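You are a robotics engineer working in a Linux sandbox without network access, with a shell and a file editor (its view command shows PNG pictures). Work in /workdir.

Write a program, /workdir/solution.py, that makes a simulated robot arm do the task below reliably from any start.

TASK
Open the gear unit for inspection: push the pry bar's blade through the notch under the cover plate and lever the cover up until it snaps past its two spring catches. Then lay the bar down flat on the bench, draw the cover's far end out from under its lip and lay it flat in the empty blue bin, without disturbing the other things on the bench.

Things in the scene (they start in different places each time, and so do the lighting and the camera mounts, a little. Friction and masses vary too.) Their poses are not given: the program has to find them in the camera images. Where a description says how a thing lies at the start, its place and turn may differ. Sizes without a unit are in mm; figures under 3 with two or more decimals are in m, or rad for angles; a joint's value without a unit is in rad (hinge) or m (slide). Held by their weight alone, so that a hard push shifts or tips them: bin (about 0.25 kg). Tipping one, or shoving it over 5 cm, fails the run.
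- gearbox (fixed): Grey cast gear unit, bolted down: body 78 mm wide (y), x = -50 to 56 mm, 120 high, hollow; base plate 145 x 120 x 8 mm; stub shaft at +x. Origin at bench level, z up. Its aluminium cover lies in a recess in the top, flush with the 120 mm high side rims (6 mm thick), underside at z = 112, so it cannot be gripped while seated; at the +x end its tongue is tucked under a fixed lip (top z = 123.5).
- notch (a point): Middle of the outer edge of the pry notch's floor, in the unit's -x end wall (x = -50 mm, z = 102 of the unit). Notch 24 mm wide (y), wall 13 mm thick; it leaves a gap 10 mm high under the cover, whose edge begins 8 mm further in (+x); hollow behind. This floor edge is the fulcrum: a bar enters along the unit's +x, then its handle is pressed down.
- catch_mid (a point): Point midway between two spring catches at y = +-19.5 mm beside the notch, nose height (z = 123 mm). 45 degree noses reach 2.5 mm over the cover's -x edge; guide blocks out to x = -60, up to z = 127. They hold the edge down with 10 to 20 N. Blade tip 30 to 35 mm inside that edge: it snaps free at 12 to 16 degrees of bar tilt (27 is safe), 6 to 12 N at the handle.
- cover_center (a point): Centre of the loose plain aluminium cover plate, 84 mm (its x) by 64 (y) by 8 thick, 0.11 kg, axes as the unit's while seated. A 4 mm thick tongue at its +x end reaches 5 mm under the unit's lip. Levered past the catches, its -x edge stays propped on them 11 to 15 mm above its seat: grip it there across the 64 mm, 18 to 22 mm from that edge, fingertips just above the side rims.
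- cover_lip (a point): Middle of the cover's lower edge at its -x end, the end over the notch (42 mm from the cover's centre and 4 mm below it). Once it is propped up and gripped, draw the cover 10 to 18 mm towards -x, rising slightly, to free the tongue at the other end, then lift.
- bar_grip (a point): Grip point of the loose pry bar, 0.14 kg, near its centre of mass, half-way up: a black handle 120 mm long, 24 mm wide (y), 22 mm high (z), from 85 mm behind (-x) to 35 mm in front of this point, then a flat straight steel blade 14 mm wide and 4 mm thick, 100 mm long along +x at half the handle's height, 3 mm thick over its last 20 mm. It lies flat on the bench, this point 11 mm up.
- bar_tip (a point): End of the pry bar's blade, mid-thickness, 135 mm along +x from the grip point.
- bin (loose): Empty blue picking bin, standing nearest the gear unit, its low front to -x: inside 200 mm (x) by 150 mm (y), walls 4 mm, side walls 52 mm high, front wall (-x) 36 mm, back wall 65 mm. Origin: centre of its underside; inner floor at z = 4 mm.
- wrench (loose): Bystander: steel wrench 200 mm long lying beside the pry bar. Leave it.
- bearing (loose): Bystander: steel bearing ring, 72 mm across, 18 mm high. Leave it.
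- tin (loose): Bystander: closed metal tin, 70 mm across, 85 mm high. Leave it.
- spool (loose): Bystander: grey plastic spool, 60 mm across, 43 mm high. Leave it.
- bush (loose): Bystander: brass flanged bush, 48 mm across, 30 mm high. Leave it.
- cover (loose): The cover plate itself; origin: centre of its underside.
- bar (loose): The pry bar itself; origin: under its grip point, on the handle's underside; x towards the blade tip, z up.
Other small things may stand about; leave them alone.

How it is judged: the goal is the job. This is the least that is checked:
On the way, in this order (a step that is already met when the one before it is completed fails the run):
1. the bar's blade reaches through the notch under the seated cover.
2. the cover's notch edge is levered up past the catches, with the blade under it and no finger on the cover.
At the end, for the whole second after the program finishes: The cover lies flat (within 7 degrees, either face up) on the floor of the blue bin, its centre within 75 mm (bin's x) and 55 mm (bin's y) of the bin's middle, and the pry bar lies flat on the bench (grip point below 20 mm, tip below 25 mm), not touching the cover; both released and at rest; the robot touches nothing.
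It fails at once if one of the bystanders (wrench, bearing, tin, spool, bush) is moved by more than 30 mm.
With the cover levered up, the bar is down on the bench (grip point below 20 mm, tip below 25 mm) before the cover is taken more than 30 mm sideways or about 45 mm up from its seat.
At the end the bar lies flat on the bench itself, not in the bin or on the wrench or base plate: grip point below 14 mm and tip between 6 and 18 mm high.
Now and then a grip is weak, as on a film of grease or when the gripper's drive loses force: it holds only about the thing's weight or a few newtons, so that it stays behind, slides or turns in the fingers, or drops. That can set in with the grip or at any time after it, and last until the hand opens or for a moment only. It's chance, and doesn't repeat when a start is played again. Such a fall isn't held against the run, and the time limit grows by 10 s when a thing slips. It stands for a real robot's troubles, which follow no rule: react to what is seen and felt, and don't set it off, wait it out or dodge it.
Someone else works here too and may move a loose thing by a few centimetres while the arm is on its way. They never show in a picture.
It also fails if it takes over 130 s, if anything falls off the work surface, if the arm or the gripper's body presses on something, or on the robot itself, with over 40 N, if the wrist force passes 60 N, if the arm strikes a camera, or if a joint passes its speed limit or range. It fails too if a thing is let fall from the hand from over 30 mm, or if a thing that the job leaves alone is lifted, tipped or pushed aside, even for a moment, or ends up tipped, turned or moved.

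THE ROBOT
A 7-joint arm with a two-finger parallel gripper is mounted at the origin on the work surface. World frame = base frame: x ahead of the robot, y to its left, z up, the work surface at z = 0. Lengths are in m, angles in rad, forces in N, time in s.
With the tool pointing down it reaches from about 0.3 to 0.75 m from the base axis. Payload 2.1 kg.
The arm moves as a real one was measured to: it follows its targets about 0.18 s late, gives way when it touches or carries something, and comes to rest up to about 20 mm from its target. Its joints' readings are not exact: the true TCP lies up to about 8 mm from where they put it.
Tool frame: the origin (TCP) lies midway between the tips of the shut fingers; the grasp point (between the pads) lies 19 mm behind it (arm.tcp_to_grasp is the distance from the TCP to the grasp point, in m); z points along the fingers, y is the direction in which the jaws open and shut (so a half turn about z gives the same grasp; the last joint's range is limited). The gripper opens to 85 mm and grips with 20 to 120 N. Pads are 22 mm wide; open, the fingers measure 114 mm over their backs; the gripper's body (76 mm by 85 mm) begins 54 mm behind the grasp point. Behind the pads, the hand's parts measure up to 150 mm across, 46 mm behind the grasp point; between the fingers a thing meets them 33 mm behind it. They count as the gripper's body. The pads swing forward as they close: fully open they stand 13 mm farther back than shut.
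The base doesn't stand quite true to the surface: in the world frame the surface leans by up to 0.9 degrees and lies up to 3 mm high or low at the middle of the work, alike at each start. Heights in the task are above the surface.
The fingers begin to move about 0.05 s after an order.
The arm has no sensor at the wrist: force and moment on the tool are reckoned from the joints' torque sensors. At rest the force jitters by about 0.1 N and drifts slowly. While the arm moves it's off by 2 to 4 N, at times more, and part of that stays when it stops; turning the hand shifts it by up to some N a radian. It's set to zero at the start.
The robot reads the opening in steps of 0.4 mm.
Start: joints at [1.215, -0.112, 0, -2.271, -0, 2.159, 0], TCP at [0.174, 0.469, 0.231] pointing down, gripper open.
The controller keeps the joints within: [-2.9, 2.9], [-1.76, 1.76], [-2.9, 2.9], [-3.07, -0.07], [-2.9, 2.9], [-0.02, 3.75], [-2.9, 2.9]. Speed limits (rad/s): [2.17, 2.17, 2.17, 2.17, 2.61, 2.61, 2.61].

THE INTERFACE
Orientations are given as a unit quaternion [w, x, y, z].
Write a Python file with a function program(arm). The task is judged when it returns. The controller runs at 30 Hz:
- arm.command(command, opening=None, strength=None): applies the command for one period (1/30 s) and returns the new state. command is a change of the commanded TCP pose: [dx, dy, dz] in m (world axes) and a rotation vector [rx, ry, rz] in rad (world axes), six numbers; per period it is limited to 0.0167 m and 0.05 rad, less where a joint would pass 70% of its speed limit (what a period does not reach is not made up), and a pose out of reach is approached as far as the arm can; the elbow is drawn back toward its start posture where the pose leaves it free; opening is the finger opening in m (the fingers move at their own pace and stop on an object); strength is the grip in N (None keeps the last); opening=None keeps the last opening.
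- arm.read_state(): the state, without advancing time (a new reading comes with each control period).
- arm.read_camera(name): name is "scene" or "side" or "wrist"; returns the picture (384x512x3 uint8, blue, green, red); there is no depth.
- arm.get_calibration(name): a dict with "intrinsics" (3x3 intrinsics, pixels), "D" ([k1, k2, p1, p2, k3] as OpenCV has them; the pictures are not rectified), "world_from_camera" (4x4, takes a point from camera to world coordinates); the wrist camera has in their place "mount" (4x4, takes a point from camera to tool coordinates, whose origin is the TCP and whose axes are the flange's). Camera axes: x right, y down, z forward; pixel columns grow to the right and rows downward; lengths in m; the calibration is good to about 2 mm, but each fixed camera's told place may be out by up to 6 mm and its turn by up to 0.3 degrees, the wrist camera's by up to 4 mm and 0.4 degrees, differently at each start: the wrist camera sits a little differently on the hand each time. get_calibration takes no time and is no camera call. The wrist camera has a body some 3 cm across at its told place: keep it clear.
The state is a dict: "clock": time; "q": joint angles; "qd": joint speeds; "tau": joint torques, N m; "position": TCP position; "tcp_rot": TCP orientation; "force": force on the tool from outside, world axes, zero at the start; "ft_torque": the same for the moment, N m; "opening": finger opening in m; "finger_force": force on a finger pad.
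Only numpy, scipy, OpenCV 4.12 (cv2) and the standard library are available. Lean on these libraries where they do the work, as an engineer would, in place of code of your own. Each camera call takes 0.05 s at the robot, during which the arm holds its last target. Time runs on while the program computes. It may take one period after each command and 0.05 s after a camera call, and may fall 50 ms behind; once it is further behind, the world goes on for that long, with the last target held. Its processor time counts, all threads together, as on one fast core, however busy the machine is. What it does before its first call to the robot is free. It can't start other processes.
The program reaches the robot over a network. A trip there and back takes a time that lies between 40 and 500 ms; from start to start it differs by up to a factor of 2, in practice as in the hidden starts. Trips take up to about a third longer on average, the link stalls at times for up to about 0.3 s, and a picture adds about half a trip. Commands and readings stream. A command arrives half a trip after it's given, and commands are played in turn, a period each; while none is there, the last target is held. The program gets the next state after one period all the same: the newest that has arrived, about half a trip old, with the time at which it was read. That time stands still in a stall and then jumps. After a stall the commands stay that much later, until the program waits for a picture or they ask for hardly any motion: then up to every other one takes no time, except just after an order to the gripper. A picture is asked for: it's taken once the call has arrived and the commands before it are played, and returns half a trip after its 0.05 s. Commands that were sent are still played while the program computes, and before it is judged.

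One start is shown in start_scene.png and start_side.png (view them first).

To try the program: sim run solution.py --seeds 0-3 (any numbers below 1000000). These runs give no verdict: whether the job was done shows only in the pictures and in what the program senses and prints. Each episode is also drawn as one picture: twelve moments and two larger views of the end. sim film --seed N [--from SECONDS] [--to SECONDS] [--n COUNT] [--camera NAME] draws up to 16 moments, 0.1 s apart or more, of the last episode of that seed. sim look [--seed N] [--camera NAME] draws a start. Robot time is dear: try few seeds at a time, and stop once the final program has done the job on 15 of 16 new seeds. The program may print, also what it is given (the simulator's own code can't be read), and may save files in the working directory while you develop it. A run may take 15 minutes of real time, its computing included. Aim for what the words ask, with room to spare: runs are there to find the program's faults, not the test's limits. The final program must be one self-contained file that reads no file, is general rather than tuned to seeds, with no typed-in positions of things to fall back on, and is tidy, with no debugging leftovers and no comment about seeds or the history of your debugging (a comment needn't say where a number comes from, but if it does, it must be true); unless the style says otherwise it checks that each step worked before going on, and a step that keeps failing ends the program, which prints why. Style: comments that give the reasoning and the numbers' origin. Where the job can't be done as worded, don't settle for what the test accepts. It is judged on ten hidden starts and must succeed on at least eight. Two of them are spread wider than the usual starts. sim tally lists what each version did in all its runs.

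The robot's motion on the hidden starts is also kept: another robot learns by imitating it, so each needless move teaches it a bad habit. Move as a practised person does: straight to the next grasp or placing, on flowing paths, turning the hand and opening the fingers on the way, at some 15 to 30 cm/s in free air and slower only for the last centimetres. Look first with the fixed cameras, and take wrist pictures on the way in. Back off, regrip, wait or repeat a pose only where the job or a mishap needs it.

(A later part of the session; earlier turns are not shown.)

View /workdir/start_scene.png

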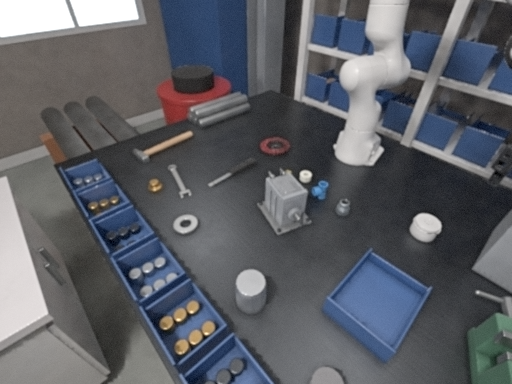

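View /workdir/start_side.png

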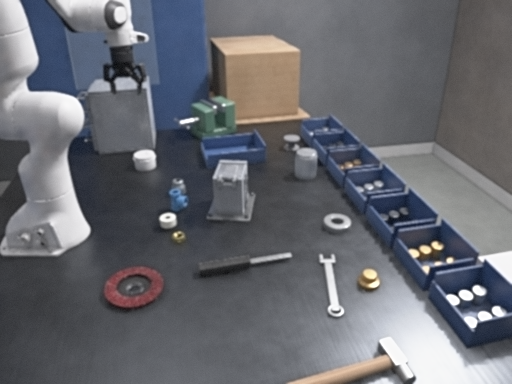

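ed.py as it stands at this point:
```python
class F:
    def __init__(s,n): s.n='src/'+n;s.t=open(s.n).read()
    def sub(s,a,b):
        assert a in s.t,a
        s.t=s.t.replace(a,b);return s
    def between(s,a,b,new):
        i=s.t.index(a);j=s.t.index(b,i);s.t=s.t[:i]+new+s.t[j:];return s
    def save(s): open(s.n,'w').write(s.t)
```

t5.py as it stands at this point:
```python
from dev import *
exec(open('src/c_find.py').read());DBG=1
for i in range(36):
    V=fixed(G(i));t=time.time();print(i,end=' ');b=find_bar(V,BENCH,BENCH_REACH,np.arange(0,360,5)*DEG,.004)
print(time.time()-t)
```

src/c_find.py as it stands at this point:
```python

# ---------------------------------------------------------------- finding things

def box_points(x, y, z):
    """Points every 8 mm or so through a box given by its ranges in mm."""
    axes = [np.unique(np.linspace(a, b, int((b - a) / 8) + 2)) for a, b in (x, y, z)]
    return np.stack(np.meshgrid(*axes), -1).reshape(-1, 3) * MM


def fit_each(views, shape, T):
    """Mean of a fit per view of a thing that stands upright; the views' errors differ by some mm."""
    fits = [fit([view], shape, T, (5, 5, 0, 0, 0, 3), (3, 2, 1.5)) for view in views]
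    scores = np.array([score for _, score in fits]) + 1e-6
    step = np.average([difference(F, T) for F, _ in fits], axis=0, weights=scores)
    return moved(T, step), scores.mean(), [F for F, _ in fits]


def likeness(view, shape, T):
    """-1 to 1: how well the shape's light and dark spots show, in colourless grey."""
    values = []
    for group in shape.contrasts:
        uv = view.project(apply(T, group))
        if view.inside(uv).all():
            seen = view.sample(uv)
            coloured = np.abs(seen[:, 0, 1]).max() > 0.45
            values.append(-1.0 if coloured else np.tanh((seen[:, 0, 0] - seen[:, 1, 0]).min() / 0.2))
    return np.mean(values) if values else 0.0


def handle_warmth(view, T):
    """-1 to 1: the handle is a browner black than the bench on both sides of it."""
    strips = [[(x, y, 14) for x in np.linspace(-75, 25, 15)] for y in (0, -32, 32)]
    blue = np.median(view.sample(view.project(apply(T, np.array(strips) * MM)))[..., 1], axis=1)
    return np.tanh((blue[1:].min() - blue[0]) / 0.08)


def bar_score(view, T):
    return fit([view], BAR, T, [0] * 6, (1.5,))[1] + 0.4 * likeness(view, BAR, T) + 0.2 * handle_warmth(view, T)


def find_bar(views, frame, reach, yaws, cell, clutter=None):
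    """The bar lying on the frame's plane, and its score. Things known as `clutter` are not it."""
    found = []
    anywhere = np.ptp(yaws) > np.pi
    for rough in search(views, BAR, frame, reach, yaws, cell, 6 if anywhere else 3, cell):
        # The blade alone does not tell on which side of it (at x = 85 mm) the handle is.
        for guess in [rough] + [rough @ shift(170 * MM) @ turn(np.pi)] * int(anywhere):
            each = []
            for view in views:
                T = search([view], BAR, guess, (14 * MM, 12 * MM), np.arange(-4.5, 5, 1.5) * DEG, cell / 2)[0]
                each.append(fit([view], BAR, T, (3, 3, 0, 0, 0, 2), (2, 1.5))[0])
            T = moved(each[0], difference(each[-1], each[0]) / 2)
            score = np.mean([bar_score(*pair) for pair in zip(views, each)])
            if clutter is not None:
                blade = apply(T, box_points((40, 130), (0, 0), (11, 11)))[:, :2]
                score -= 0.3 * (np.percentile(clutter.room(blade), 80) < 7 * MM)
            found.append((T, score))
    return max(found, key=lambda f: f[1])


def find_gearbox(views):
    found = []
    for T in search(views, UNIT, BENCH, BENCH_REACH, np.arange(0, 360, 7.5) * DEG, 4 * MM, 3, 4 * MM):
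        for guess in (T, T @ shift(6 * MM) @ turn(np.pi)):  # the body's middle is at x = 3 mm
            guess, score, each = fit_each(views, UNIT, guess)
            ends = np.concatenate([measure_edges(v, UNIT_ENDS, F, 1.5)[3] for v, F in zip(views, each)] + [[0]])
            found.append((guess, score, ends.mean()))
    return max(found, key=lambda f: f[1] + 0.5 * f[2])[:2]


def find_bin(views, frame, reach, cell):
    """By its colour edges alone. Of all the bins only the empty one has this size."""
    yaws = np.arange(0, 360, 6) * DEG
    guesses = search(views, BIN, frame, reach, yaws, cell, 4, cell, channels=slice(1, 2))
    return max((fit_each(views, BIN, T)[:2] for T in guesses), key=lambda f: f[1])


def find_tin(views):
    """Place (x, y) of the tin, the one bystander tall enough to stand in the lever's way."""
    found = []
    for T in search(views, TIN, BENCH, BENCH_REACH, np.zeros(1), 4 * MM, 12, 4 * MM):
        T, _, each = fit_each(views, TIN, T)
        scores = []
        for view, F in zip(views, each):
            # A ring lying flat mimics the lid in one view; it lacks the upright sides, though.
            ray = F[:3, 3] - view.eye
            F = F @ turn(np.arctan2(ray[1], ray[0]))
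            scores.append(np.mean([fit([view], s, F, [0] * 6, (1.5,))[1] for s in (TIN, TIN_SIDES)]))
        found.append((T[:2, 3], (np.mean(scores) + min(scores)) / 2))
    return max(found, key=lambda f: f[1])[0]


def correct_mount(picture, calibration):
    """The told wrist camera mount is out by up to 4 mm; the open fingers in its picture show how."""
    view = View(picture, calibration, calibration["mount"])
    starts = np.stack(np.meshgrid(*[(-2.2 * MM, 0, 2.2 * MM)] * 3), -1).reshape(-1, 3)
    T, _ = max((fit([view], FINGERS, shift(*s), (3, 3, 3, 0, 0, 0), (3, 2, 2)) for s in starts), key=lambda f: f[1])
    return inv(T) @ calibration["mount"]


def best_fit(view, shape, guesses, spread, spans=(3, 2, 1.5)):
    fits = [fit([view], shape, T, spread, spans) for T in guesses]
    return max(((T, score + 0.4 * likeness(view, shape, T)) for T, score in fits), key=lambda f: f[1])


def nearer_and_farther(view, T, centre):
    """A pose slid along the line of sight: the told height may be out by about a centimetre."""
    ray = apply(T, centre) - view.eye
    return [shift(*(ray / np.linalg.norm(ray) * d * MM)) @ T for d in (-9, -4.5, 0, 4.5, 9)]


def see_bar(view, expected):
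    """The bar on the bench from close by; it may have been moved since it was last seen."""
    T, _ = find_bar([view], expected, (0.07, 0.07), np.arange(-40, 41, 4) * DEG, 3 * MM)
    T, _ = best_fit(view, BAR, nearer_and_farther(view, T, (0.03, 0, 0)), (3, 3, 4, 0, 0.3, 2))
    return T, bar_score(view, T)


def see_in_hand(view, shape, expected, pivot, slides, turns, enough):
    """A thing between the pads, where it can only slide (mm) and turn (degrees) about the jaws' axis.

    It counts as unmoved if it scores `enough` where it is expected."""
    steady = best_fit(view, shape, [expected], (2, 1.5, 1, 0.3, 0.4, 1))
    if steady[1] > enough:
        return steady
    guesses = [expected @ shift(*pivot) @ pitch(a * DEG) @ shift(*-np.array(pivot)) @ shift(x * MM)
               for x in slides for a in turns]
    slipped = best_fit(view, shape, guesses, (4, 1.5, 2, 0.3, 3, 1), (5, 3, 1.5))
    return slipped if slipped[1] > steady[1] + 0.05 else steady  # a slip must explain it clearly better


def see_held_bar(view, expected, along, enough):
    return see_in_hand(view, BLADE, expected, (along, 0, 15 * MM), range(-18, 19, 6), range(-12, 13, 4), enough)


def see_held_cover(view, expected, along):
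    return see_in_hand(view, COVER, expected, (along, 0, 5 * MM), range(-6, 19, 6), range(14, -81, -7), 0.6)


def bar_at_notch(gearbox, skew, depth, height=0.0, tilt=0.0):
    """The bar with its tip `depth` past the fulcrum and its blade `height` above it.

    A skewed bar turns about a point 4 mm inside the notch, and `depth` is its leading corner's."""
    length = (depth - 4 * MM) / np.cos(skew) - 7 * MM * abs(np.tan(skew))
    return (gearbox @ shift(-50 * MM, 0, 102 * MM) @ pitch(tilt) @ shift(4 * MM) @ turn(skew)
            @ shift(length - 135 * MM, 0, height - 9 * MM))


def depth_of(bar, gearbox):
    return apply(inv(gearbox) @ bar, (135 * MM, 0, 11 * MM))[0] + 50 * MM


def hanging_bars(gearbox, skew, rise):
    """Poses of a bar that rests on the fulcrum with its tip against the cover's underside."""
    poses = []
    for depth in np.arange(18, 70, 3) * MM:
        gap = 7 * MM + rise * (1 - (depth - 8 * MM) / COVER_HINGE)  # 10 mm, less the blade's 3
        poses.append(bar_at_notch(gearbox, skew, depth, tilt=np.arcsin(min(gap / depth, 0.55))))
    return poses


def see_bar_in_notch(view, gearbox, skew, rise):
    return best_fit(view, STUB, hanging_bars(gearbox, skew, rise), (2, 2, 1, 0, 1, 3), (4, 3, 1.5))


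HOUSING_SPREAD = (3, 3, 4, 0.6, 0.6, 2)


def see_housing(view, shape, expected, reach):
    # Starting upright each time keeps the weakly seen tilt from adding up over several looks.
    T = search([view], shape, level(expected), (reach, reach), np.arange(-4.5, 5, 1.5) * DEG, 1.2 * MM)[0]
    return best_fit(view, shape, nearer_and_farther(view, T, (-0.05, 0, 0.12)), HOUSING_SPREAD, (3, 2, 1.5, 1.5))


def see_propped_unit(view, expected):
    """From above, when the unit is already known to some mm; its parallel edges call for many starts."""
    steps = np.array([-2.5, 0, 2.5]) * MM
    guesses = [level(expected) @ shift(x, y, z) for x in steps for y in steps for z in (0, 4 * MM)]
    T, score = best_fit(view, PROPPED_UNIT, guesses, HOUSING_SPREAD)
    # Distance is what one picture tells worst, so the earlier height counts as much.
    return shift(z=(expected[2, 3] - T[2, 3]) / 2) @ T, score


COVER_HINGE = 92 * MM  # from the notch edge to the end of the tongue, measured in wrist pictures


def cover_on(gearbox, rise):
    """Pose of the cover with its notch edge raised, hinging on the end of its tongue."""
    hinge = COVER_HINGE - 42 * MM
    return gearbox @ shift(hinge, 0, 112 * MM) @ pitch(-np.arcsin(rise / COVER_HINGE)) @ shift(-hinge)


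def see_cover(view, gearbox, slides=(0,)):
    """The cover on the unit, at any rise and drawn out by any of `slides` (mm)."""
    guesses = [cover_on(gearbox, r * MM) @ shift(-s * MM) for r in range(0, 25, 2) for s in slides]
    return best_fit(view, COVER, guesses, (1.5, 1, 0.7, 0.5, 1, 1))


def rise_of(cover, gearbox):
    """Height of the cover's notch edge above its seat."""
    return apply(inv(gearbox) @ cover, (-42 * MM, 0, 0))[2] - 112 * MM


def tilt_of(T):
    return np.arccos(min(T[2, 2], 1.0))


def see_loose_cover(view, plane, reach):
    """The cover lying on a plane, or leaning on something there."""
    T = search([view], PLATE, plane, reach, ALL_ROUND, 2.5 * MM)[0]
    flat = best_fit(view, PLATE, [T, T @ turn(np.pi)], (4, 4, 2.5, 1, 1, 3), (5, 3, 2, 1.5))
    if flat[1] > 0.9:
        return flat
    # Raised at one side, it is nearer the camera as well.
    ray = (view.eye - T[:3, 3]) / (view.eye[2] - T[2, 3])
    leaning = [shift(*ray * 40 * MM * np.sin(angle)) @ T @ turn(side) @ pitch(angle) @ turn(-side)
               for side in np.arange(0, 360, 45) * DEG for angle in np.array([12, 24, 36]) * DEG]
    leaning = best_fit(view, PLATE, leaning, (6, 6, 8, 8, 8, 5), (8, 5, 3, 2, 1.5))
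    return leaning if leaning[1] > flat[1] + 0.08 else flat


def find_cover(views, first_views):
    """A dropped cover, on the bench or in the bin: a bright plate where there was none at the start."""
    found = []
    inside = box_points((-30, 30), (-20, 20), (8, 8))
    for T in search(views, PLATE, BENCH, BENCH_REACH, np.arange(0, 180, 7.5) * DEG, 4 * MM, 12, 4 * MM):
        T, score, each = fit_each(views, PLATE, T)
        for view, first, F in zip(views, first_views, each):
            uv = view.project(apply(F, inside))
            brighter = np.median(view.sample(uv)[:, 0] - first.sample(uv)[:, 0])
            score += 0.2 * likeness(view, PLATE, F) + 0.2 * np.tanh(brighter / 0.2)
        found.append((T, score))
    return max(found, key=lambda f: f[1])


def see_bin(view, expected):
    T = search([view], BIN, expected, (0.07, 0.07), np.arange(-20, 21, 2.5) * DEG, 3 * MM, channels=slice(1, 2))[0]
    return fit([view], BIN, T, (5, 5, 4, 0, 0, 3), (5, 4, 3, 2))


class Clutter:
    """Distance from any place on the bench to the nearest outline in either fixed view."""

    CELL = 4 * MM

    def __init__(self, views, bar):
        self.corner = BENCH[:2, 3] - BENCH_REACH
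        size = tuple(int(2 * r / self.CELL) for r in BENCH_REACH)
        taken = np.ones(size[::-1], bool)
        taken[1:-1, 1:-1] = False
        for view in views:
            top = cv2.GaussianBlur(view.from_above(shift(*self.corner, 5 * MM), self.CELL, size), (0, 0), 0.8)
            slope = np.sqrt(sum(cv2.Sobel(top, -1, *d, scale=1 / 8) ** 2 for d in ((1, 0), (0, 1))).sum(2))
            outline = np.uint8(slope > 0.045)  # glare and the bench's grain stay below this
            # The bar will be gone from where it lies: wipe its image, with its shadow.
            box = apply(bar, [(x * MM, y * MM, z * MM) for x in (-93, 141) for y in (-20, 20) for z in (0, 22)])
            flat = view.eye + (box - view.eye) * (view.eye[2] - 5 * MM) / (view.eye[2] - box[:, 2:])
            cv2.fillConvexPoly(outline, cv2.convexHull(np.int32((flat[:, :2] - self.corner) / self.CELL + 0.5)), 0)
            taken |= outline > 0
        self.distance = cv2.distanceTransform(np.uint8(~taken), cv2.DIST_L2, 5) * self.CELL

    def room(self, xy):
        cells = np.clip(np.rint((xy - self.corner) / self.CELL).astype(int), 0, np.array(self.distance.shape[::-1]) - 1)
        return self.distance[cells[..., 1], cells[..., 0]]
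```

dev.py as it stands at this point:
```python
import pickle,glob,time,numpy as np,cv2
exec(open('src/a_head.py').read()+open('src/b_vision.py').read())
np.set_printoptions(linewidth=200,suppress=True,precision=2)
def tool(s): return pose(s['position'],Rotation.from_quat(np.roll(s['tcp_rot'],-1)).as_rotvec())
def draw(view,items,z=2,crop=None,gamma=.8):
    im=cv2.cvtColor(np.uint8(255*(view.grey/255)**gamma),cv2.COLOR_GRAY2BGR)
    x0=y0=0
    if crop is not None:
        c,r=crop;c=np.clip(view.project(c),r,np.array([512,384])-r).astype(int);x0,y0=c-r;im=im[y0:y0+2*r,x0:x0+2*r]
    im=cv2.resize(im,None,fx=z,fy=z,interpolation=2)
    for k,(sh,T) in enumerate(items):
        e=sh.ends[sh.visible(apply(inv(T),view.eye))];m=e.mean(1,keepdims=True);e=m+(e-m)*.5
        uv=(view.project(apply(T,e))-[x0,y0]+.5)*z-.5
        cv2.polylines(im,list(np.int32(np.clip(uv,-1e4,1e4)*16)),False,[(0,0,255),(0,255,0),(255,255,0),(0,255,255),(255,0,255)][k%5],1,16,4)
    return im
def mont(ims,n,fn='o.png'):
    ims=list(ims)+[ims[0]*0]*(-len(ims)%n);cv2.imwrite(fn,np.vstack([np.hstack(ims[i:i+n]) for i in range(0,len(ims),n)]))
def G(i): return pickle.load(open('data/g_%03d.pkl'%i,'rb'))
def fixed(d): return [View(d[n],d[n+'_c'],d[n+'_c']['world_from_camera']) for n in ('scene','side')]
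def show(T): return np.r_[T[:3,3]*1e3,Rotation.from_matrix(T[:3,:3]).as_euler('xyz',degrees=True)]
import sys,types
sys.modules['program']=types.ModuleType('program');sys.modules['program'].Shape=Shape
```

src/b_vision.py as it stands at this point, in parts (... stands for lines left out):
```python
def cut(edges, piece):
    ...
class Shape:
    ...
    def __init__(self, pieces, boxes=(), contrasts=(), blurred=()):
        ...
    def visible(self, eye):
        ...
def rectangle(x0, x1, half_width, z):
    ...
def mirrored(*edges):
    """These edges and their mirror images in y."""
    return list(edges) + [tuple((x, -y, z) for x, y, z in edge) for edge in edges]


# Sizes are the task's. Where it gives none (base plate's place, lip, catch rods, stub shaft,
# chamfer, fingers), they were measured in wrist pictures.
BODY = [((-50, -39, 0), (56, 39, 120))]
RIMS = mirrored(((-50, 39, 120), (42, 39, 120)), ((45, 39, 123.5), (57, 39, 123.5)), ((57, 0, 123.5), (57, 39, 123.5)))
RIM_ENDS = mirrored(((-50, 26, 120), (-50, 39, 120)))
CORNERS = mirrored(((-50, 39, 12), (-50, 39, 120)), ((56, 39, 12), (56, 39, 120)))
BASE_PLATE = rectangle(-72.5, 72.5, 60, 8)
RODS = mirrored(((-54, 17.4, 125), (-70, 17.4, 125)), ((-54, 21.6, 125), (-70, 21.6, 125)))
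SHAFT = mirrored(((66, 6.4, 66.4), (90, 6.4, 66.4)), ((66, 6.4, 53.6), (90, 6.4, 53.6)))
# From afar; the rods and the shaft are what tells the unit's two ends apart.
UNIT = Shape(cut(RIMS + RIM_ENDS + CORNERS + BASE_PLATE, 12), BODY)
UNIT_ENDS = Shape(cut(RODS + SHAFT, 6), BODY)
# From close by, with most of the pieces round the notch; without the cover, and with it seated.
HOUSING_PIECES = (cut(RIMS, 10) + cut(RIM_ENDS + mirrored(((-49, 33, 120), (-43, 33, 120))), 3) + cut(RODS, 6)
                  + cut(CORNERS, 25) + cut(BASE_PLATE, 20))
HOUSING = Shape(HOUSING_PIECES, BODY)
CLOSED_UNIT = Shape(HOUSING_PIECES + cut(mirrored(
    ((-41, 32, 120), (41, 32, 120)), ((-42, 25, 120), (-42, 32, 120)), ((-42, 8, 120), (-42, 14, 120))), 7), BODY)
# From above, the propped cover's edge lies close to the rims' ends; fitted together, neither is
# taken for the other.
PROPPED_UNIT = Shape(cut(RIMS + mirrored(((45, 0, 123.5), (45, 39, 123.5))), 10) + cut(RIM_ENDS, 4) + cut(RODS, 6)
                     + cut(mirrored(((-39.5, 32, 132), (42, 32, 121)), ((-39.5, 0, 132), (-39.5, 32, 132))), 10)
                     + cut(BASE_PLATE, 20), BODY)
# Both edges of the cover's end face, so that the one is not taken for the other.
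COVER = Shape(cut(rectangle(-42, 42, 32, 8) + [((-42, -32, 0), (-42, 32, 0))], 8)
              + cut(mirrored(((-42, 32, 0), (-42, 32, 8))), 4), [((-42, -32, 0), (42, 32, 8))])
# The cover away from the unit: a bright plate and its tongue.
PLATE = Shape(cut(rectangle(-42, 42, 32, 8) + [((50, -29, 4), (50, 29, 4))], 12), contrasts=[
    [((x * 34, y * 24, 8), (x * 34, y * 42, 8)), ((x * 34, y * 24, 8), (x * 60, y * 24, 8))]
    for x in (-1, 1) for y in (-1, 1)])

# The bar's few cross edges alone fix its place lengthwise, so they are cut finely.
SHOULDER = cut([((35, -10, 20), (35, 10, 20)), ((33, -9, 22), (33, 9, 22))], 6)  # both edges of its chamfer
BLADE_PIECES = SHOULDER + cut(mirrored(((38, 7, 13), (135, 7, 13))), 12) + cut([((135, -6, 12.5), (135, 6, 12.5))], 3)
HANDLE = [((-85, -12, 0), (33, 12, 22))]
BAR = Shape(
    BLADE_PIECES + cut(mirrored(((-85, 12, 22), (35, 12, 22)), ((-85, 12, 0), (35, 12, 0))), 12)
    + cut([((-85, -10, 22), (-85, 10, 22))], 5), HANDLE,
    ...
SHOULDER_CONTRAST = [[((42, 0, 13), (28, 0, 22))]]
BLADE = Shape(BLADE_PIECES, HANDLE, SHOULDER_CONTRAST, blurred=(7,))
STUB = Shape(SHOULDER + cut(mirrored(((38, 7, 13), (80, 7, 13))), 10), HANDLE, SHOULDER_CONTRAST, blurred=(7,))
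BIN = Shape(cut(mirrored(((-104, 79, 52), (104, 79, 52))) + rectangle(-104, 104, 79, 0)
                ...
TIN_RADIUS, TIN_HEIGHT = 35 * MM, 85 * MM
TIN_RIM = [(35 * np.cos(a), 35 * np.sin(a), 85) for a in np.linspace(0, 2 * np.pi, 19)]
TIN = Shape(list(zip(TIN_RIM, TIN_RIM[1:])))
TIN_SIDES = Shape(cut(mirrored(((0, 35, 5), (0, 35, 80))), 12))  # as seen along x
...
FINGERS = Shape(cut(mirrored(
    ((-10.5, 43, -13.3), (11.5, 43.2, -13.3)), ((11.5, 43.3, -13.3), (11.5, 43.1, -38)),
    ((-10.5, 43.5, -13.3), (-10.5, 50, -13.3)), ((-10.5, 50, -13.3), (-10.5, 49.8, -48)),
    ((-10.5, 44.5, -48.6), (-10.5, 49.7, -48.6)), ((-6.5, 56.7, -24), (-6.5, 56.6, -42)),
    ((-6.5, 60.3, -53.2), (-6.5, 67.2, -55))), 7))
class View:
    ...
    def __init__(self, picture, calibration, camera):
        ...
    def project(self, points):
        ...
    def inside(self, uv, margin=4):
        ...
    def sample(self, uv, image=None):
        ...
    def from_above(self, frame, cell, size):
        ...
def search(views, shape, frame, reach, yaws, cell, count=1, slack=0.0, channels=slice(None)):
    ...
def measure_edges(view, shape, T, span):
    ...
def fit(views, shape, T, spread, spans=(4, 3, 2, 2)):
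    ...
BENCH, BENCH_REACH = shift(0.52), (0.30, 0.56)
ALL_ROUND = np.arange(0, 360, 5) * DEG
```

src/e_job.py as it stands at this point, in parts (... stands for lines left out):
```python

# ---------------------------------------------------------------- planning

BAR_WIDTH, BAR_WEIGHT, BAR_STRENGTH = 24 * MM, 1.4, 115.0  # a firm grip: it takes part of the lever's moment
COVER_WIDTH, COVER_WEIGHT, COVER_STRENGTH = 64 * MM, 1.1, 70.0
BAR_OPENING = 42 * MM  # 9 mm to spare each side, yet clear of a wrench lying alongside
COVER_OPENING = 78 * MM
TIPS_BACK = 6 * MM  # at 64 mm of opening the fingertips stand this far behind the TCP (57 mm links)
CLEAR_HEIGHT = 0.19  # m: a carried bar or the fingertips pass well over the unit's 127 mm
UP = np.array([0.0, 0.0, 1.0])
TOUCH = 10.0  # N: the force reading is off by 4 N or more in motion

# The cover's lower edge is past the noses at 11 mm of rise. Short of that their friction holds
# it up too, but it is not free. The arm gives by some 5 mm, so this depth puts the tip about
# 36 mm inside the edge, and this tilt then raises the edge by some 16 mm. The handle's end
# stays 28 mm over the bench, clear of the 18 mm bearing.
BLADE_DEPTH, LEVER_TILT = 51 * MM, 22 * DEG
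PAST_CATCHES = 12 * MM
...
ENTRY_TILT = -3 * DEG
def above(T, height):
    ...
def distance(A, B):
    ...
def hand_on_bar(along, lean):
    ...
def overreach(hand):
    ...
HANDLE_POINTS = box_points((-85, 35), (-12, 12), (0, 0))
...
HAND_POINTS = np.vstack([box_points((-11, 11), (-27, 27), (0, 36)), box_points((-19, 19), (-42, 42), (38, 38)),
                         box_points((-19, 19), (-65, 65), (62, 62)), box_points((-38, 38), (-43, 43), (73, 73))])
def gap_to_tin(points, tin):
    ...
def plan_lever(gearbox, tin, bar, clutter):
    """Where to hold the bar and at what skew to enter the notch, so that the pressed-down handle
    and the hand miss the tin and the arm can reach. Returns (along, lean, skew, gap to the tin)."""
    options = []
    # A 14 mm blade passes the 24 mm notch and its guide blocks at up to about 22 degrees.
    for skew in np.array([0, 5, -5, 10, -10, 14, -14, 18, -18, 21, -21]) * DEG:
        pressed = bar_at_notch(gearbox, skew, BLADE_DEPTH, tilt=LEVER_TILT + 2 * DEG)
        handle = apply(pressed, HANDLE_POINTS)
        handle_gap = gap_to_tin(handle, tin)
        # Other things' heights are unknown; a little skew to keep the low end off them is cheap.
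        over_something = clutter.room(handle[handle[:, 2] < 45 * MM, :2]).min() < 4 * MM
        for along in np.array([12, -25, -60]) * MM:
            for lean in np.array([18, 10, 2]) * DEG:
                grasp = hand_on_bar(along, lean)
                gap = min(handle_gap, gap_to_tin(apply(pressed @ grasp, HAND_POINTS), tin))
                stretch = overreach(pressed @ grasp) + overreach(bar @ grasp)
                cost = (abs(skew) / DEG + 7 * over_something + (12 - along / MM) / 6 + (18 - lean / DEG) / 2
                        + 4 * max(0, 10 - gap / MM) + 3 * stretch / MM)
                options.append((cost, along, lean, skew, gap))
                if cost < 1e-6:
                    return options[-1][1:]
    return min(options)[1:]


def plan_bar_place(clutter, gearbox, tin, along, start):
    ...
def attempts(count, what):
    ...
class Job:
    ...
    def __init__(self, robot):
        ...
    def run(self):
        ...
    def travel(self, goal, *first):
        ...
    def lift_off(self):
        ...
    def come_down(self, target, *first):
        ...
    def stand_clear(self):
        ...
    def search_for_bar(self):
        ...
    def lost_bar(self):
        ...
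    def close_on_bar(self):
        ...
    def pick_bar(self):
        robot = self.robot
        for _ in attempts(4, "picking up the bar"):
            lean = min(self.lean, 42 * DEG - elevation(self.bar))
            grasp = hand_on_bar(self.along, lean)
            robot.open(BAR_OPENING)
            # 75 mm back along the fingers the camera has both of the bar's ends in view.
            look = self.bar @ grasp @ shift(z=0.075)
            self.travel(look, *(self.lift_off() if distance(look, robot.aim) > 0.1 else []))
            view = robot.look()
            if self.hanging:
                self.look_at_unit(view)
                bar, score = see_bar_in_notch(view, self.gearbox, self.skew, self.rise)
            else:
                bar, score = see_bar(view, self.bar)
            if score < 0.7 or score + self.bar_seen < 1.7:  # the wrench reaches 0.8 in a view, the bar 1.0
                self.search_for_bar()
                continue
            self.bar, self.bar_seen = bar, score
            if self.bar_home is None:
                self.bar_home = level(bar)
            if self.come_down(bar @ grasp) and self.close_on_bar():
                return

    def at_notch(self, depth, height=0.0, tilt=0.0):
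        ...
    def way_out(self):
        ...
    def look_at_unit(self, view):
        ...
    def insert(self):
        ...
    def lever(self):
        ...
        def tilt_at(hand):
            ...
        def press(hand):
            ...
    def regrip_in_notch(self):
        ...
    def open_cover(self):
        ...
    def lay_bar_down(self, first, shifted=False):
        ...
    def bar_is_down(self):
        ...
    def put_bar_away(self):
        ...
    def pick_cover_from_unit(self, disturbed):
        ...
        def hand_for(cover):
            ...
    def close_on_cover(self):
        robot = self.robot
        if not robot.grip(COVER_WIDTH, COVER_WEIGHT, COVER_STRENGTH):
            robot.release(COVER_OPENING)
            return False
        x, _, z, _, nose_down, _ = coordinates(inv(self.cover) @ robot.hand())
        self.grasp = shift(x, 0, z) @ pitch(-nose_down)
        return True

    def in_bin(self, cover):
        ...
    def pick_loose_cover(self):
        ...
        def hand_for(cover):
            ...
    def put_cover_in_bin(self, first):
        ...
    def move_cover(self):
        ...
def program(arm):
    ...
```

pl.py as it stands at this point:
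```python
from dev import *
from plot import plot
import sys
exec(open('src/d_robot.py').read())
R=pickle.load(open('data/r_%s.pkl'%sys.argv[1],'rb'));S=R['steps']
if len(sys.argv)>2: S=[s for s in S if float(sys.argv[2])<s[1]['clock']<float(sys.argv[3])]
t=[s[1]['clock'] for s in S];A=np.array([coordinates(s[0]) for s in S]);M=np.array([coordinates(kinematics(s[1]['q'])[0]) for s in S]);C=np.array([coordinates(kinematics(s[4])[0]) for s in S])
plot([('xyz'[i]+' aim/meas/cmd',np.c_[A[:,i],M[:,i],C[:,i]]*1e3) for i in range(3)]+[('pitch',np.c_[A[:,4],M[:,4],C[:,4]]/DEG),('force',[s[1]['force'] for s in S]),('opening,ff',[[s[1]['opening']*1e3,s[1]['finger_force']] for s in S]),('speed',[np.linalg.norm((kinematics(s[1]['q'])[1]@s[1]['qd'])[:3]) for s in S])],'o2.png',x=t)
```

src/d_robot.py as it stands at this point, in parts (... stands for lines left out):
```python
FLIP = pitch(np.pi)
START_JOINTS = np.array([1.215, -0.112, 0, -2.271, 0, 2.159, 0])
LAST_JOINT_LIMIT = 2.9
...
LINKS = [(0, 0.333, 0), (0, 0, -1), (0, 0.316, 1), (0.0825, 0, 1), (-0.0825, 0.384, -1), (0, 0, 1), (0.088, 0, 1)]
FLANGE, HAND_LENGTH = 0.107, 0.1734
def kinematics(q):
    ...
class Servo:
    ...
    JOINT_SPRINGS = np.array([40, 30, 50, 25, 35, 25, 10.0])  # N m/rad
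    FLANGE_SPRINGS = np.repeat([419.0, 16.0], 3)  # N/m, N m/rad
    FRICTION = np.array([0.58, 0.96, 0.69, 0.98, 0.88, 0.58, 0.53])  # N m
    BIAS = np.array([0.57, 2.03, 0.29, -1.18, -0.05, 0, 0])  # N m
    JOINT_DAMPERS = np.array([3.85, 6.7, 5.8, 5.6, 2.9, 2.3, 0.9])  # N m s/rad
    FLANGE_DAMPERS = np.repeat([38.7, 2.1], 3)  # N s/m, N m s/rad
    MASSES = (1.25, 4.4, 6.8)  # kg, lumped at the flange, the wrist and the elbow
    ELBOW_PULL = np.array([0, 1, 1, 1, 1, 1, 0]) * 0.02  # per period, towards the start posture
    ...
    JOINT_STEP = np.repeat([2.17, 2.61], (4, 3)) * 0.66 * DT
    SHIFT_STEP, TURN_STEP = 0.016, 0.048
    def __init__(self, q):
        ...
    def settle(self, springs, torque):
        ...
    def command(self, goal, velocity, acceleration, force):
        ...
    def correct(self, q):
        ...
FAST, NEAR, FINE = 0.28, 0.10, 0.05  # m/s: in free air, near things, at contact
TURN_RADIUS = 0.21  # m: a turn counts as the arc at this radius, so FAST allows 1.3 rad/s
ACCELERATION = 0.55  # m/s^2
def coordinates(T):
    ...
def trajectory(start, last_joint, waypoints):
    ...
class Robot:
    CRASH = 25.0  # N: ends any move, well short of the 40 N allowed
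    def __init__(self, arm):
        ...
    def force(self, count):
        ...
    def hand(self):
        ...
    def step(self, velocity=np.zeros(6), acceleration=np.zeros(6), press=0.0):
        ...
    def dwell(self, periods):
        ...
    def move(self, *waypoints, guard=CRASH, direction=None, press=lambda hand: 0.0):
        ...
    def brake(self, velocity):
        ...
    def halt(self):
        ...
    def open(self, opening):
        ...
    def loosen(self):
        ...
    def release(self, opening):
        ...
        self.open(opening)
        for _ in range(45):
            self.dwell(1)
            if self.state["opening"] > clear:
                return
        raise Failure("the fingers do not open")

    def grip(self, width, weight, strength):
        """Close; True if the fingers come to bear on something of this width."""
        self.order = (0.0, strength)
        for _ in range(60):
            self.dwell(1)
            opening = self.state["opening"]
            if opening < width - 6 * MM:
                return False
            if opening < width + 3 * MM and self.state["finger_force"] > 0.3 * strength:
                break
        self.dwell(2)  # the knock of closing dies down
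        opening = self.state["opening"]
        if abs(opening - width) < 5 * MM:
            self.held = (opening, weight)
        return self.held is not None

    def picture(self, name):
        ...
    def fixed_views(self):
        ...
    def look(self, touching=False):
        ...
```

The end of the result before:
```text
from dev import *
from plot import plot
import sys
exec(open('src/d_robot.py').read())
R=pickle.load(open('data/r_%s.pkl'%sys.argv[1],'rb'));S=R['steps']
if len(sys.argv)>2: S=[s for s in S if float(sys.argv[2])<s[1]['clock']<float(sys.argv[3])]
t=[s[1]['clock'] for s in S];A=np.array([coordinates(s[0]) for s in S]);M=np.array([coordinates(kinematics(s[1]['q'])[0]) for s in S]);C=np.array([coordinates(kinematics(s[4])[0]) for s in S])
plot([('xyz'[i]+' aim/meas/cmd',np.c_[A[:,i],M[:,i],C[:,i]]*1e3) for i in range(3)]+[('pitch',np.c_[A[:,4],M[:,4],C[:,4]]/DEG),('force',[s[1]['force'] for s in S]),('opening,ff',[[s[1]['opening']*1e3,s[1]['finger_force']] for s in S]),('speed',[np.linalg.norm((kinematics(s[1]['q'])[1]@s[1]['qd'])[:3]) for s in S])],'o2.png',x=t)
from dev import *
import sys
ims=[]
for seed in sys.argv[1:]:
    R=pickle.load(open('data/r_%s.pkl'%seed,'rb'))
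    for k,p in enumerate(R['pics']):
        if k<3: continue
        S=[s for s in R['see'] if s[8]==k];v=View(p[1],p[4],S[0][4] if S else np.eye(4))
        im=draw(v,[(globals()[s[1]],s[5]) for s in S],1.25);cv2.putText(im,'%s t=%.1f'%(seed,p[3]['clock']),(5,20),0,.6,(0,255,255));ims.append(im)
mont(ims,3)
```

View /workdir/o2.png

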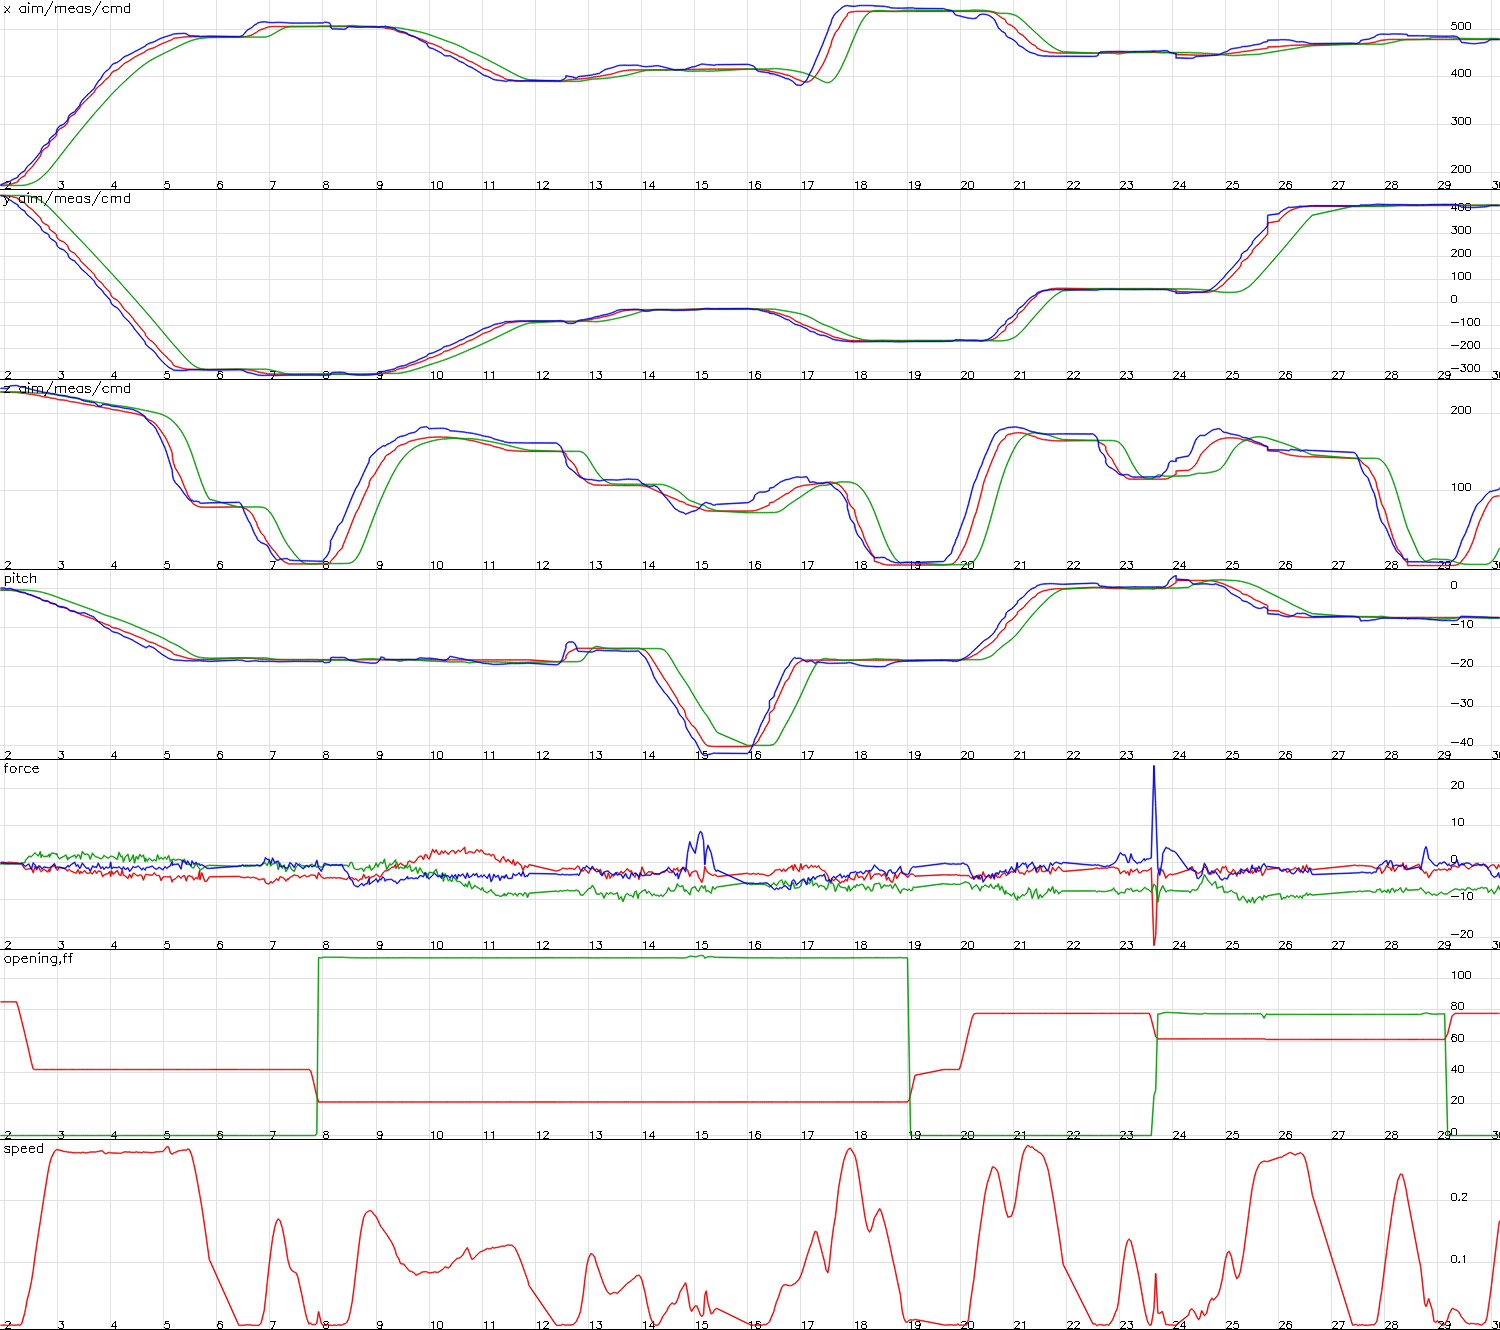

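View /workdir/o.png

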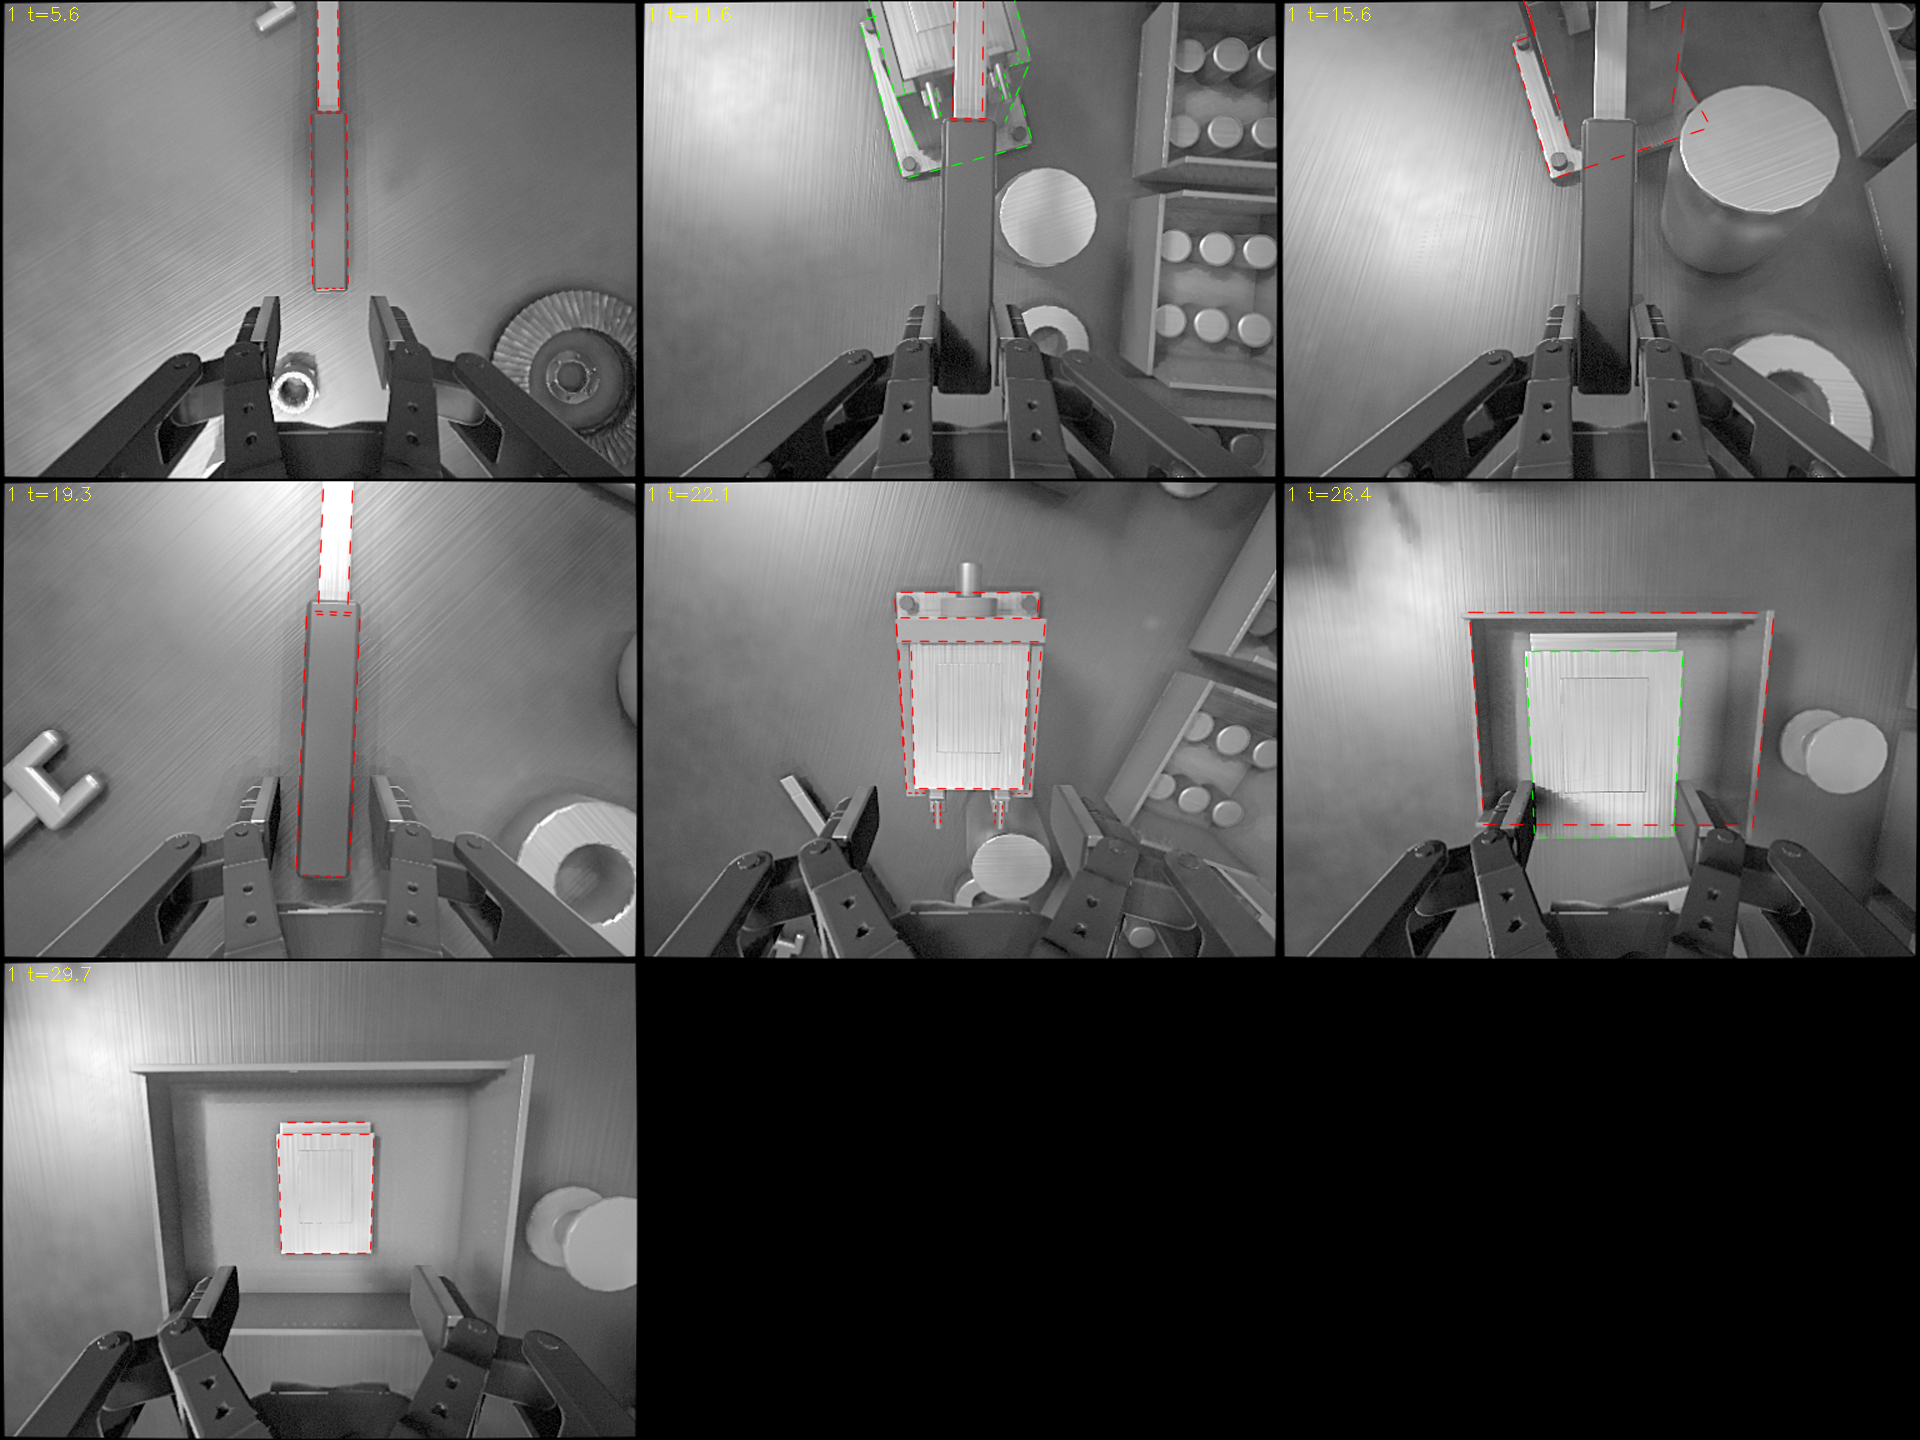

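```bash
cd /workdir; cat > t9.py <<'E'
from dev import *
exec(open('src/c_find.py').read())
R=pickle.load(open('data/r_1.pkl','rb'));ims=[]
for s in R['see']:
    if s[0] in('see_bar','see_held_bar'):
        p=R['pics'][s[8]];v=View(p[1],p[4],s[4]);T=s[5]
        for x in (35,-85): ims.append(draw(v,[(BAR,T)],6,(apply(T,[x*MM,0,.022]),35)))
        if s[0]=='see_bar':
            T0,_=find_bar([v],s[7][0],(.07,.07),np.arange(-40,41,4)*DEG,3*MM)
            for g in nearer_and_farther(v,T0,(.03,0,0)):
                F,sc=best_fit(v,BAR,[g],(3,3,4,0,.3,2));print(show(g),show(F),'%.3f'%sc)
mont(ims,2)
E
python3 t9.py
```

View /workdir/o.png

```text
[ 423.96 -186.05    8.58    0.     -0.    -32.1 ] [ 423.97 -186.05    7.17    0.     -0.    -32.13] 0.991
[ 425.04 -186.88    4.29    0.     -0.    -32.1 ] [ 425.54 -187.27    1.91   -0.     -0.    -32.08] 1.034
[ 426.13 -187.7    -0.      0.     -0.    -32.1 ] [ 426.25 -187.82   -0.78    0.     -0.    -32.09] 1.094
[ 427.21 -188.53   -4.29    0.     -0.    -32.1 ] [ 426.95 -188.36   -3.44   -0.     -0.    -32.08] 1.088
[ 428.3  -189.36   -8.58    0.     -0.    -32.1 ] [ 427.19 -188.66   -8.01   -0.     -0.    -32.09] 1.113
[606.9  -94.46   0.71   0.    -0.   133.16] [607.32 -94.2    0.58   0.     0.01 133.61] 0.770
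[606.23 -93.6   -3.65   0.    -0.   133.16] [606.1  -92.42  -4.56  -0.    -0.   133.8 ] 0.918
[605.55 -92.74  -8.01   0.    -0.   133.16] [606.03 -92.24  -7.92  -0.     0.   133.78] 0.925
[604.88 -91.87 -12.38   0.    -0.   133.16] [605.09 -91.77 -12.4   -0.    -0.   133.39] 0.832
[604.2  -91.01 -16.74   0.    -0.   133.16] [604.32 -90.84 -16.47  -0.    -0.   133.43] 0.861
```

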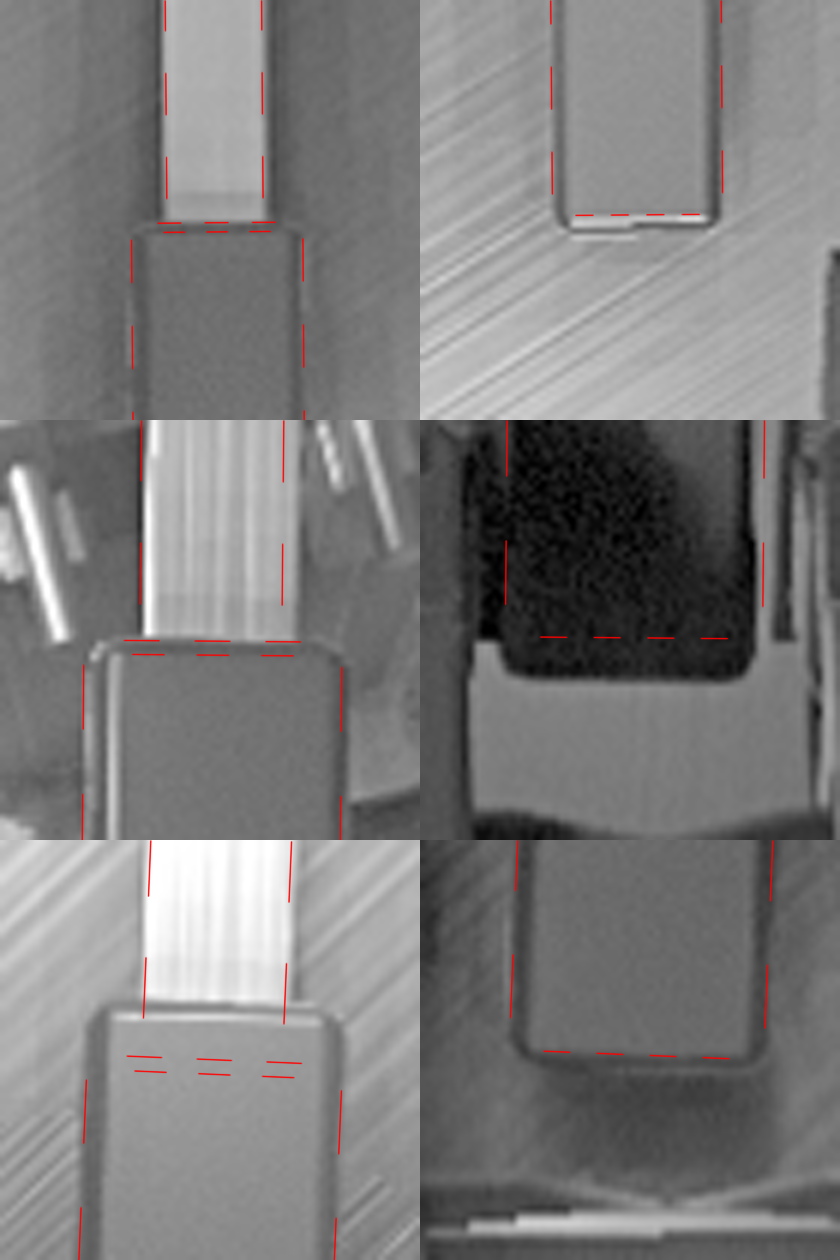

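```bash
cd /workdir; cat > e1.py <<'E'
from ed import F
f=F('b_vision.py')
f.sub("+ cut([((-85, -10, 22), (-85, 10, 22))], 5), HANDLE,","+ cut([((-85, -10, 20), (-85, 10, 20)), ((-83, -9, 22), (-83, 9, 22))], 6), HANDLE,")
f.save()
f=F('e_job.py')
f.sub('''            # 75 mm back along the fingers the camera has both of the bar's ends in view.
            look = self.bar @ grasp @ shift(z=0.075)
''','''            # 75 mm back along the fingers from the usual grip, the camera has both of the bar's ends in view.
            look = self.bar @ hand_on_bar(GRIP_PLACES[0], lean) @ shift(z=0.075)
''')
f.sub("for along in np.array([12, -25, -60]) * MM:","for along in GRIP_PLACES:")
f.sub("(12 - along / MM) / 6","(GRIP_PLACES[0] - along) / (6 * MM)")
f.sub("COVER_OPENING = 78 * MM\n","""COVER_OPENING = 78 * MM
# Along the handle from its grip point: best near the centre of mass, further back to clear the tin.
GRIP_PLACES = np.array([12, -25, -60]) * MM
""")
f.sub("robot.grip(COVER_WIDTH, COVER_WEIGHT, COVER_STRENGTH)","robot.grip(COVER_WIDTH, COVER_WEIGHT, COVER_STRENGTH, gently=True)")
f.save()
f=F('d_robot.py')
f.sub('''    def grip(self, width, weight, strength):
        """Close; True if the fingers come to bear on something of this width."""
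''','''    def grip(self, width, weight, strength, gently=False):
        """Close; True if the fingers come to bear on something of this width."""
        if gently:  # a thing that cannot yield is knocked by the pad that lands first
            for opening in np.linspace(width + 7 * MM, width - 2 * MM, 7):
                self.order = (opening, strength)
                self.step()
''')
f.save()
E
python3 e1.py; cat t4.py
```

```text
from dev import *
exec(open('src/c_find.py').read())
ims=[];X=[]
for i in range(36):
    d=G(i);t=[time.time()];V=fixed(d)
    g=find_gearbox(V);t.append(time.time());b=find_bar(V,BENCH,BENCH_REACH,np.arange(0,360,5)*DEG,.004);t.append(time.time());n=find_bin(V,BENCH,BENCH_REACH,.007);t.append(time.time());ti=find_tin(V);t.append(time.time())
    M=correct_mount(d['wrist'],d['wrist_c']);t.append(time.time());X.append(show(d['wrist_c']['mount']@inv(M))[:3])
    print(i,*[(show(r[0])[[0,1,5]].round(),round(float(r[1]),2)) for r in (g,b,n)],ti[0][0],np.array([x[1] for x in ti[:3]]),X[-1],np.diff(t) if i==0 else '')
    ims+=[draw(v,[(CLOSED_UNIT,g[0]),(BAR,b[0]),(BIN,n[0]),(TIN,shift(*ti[0][0]))],1)[110:350,130:430] for v in V[1:]]
mont(ims,6);print(np.mean(X,0),np.std(X,0))
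```

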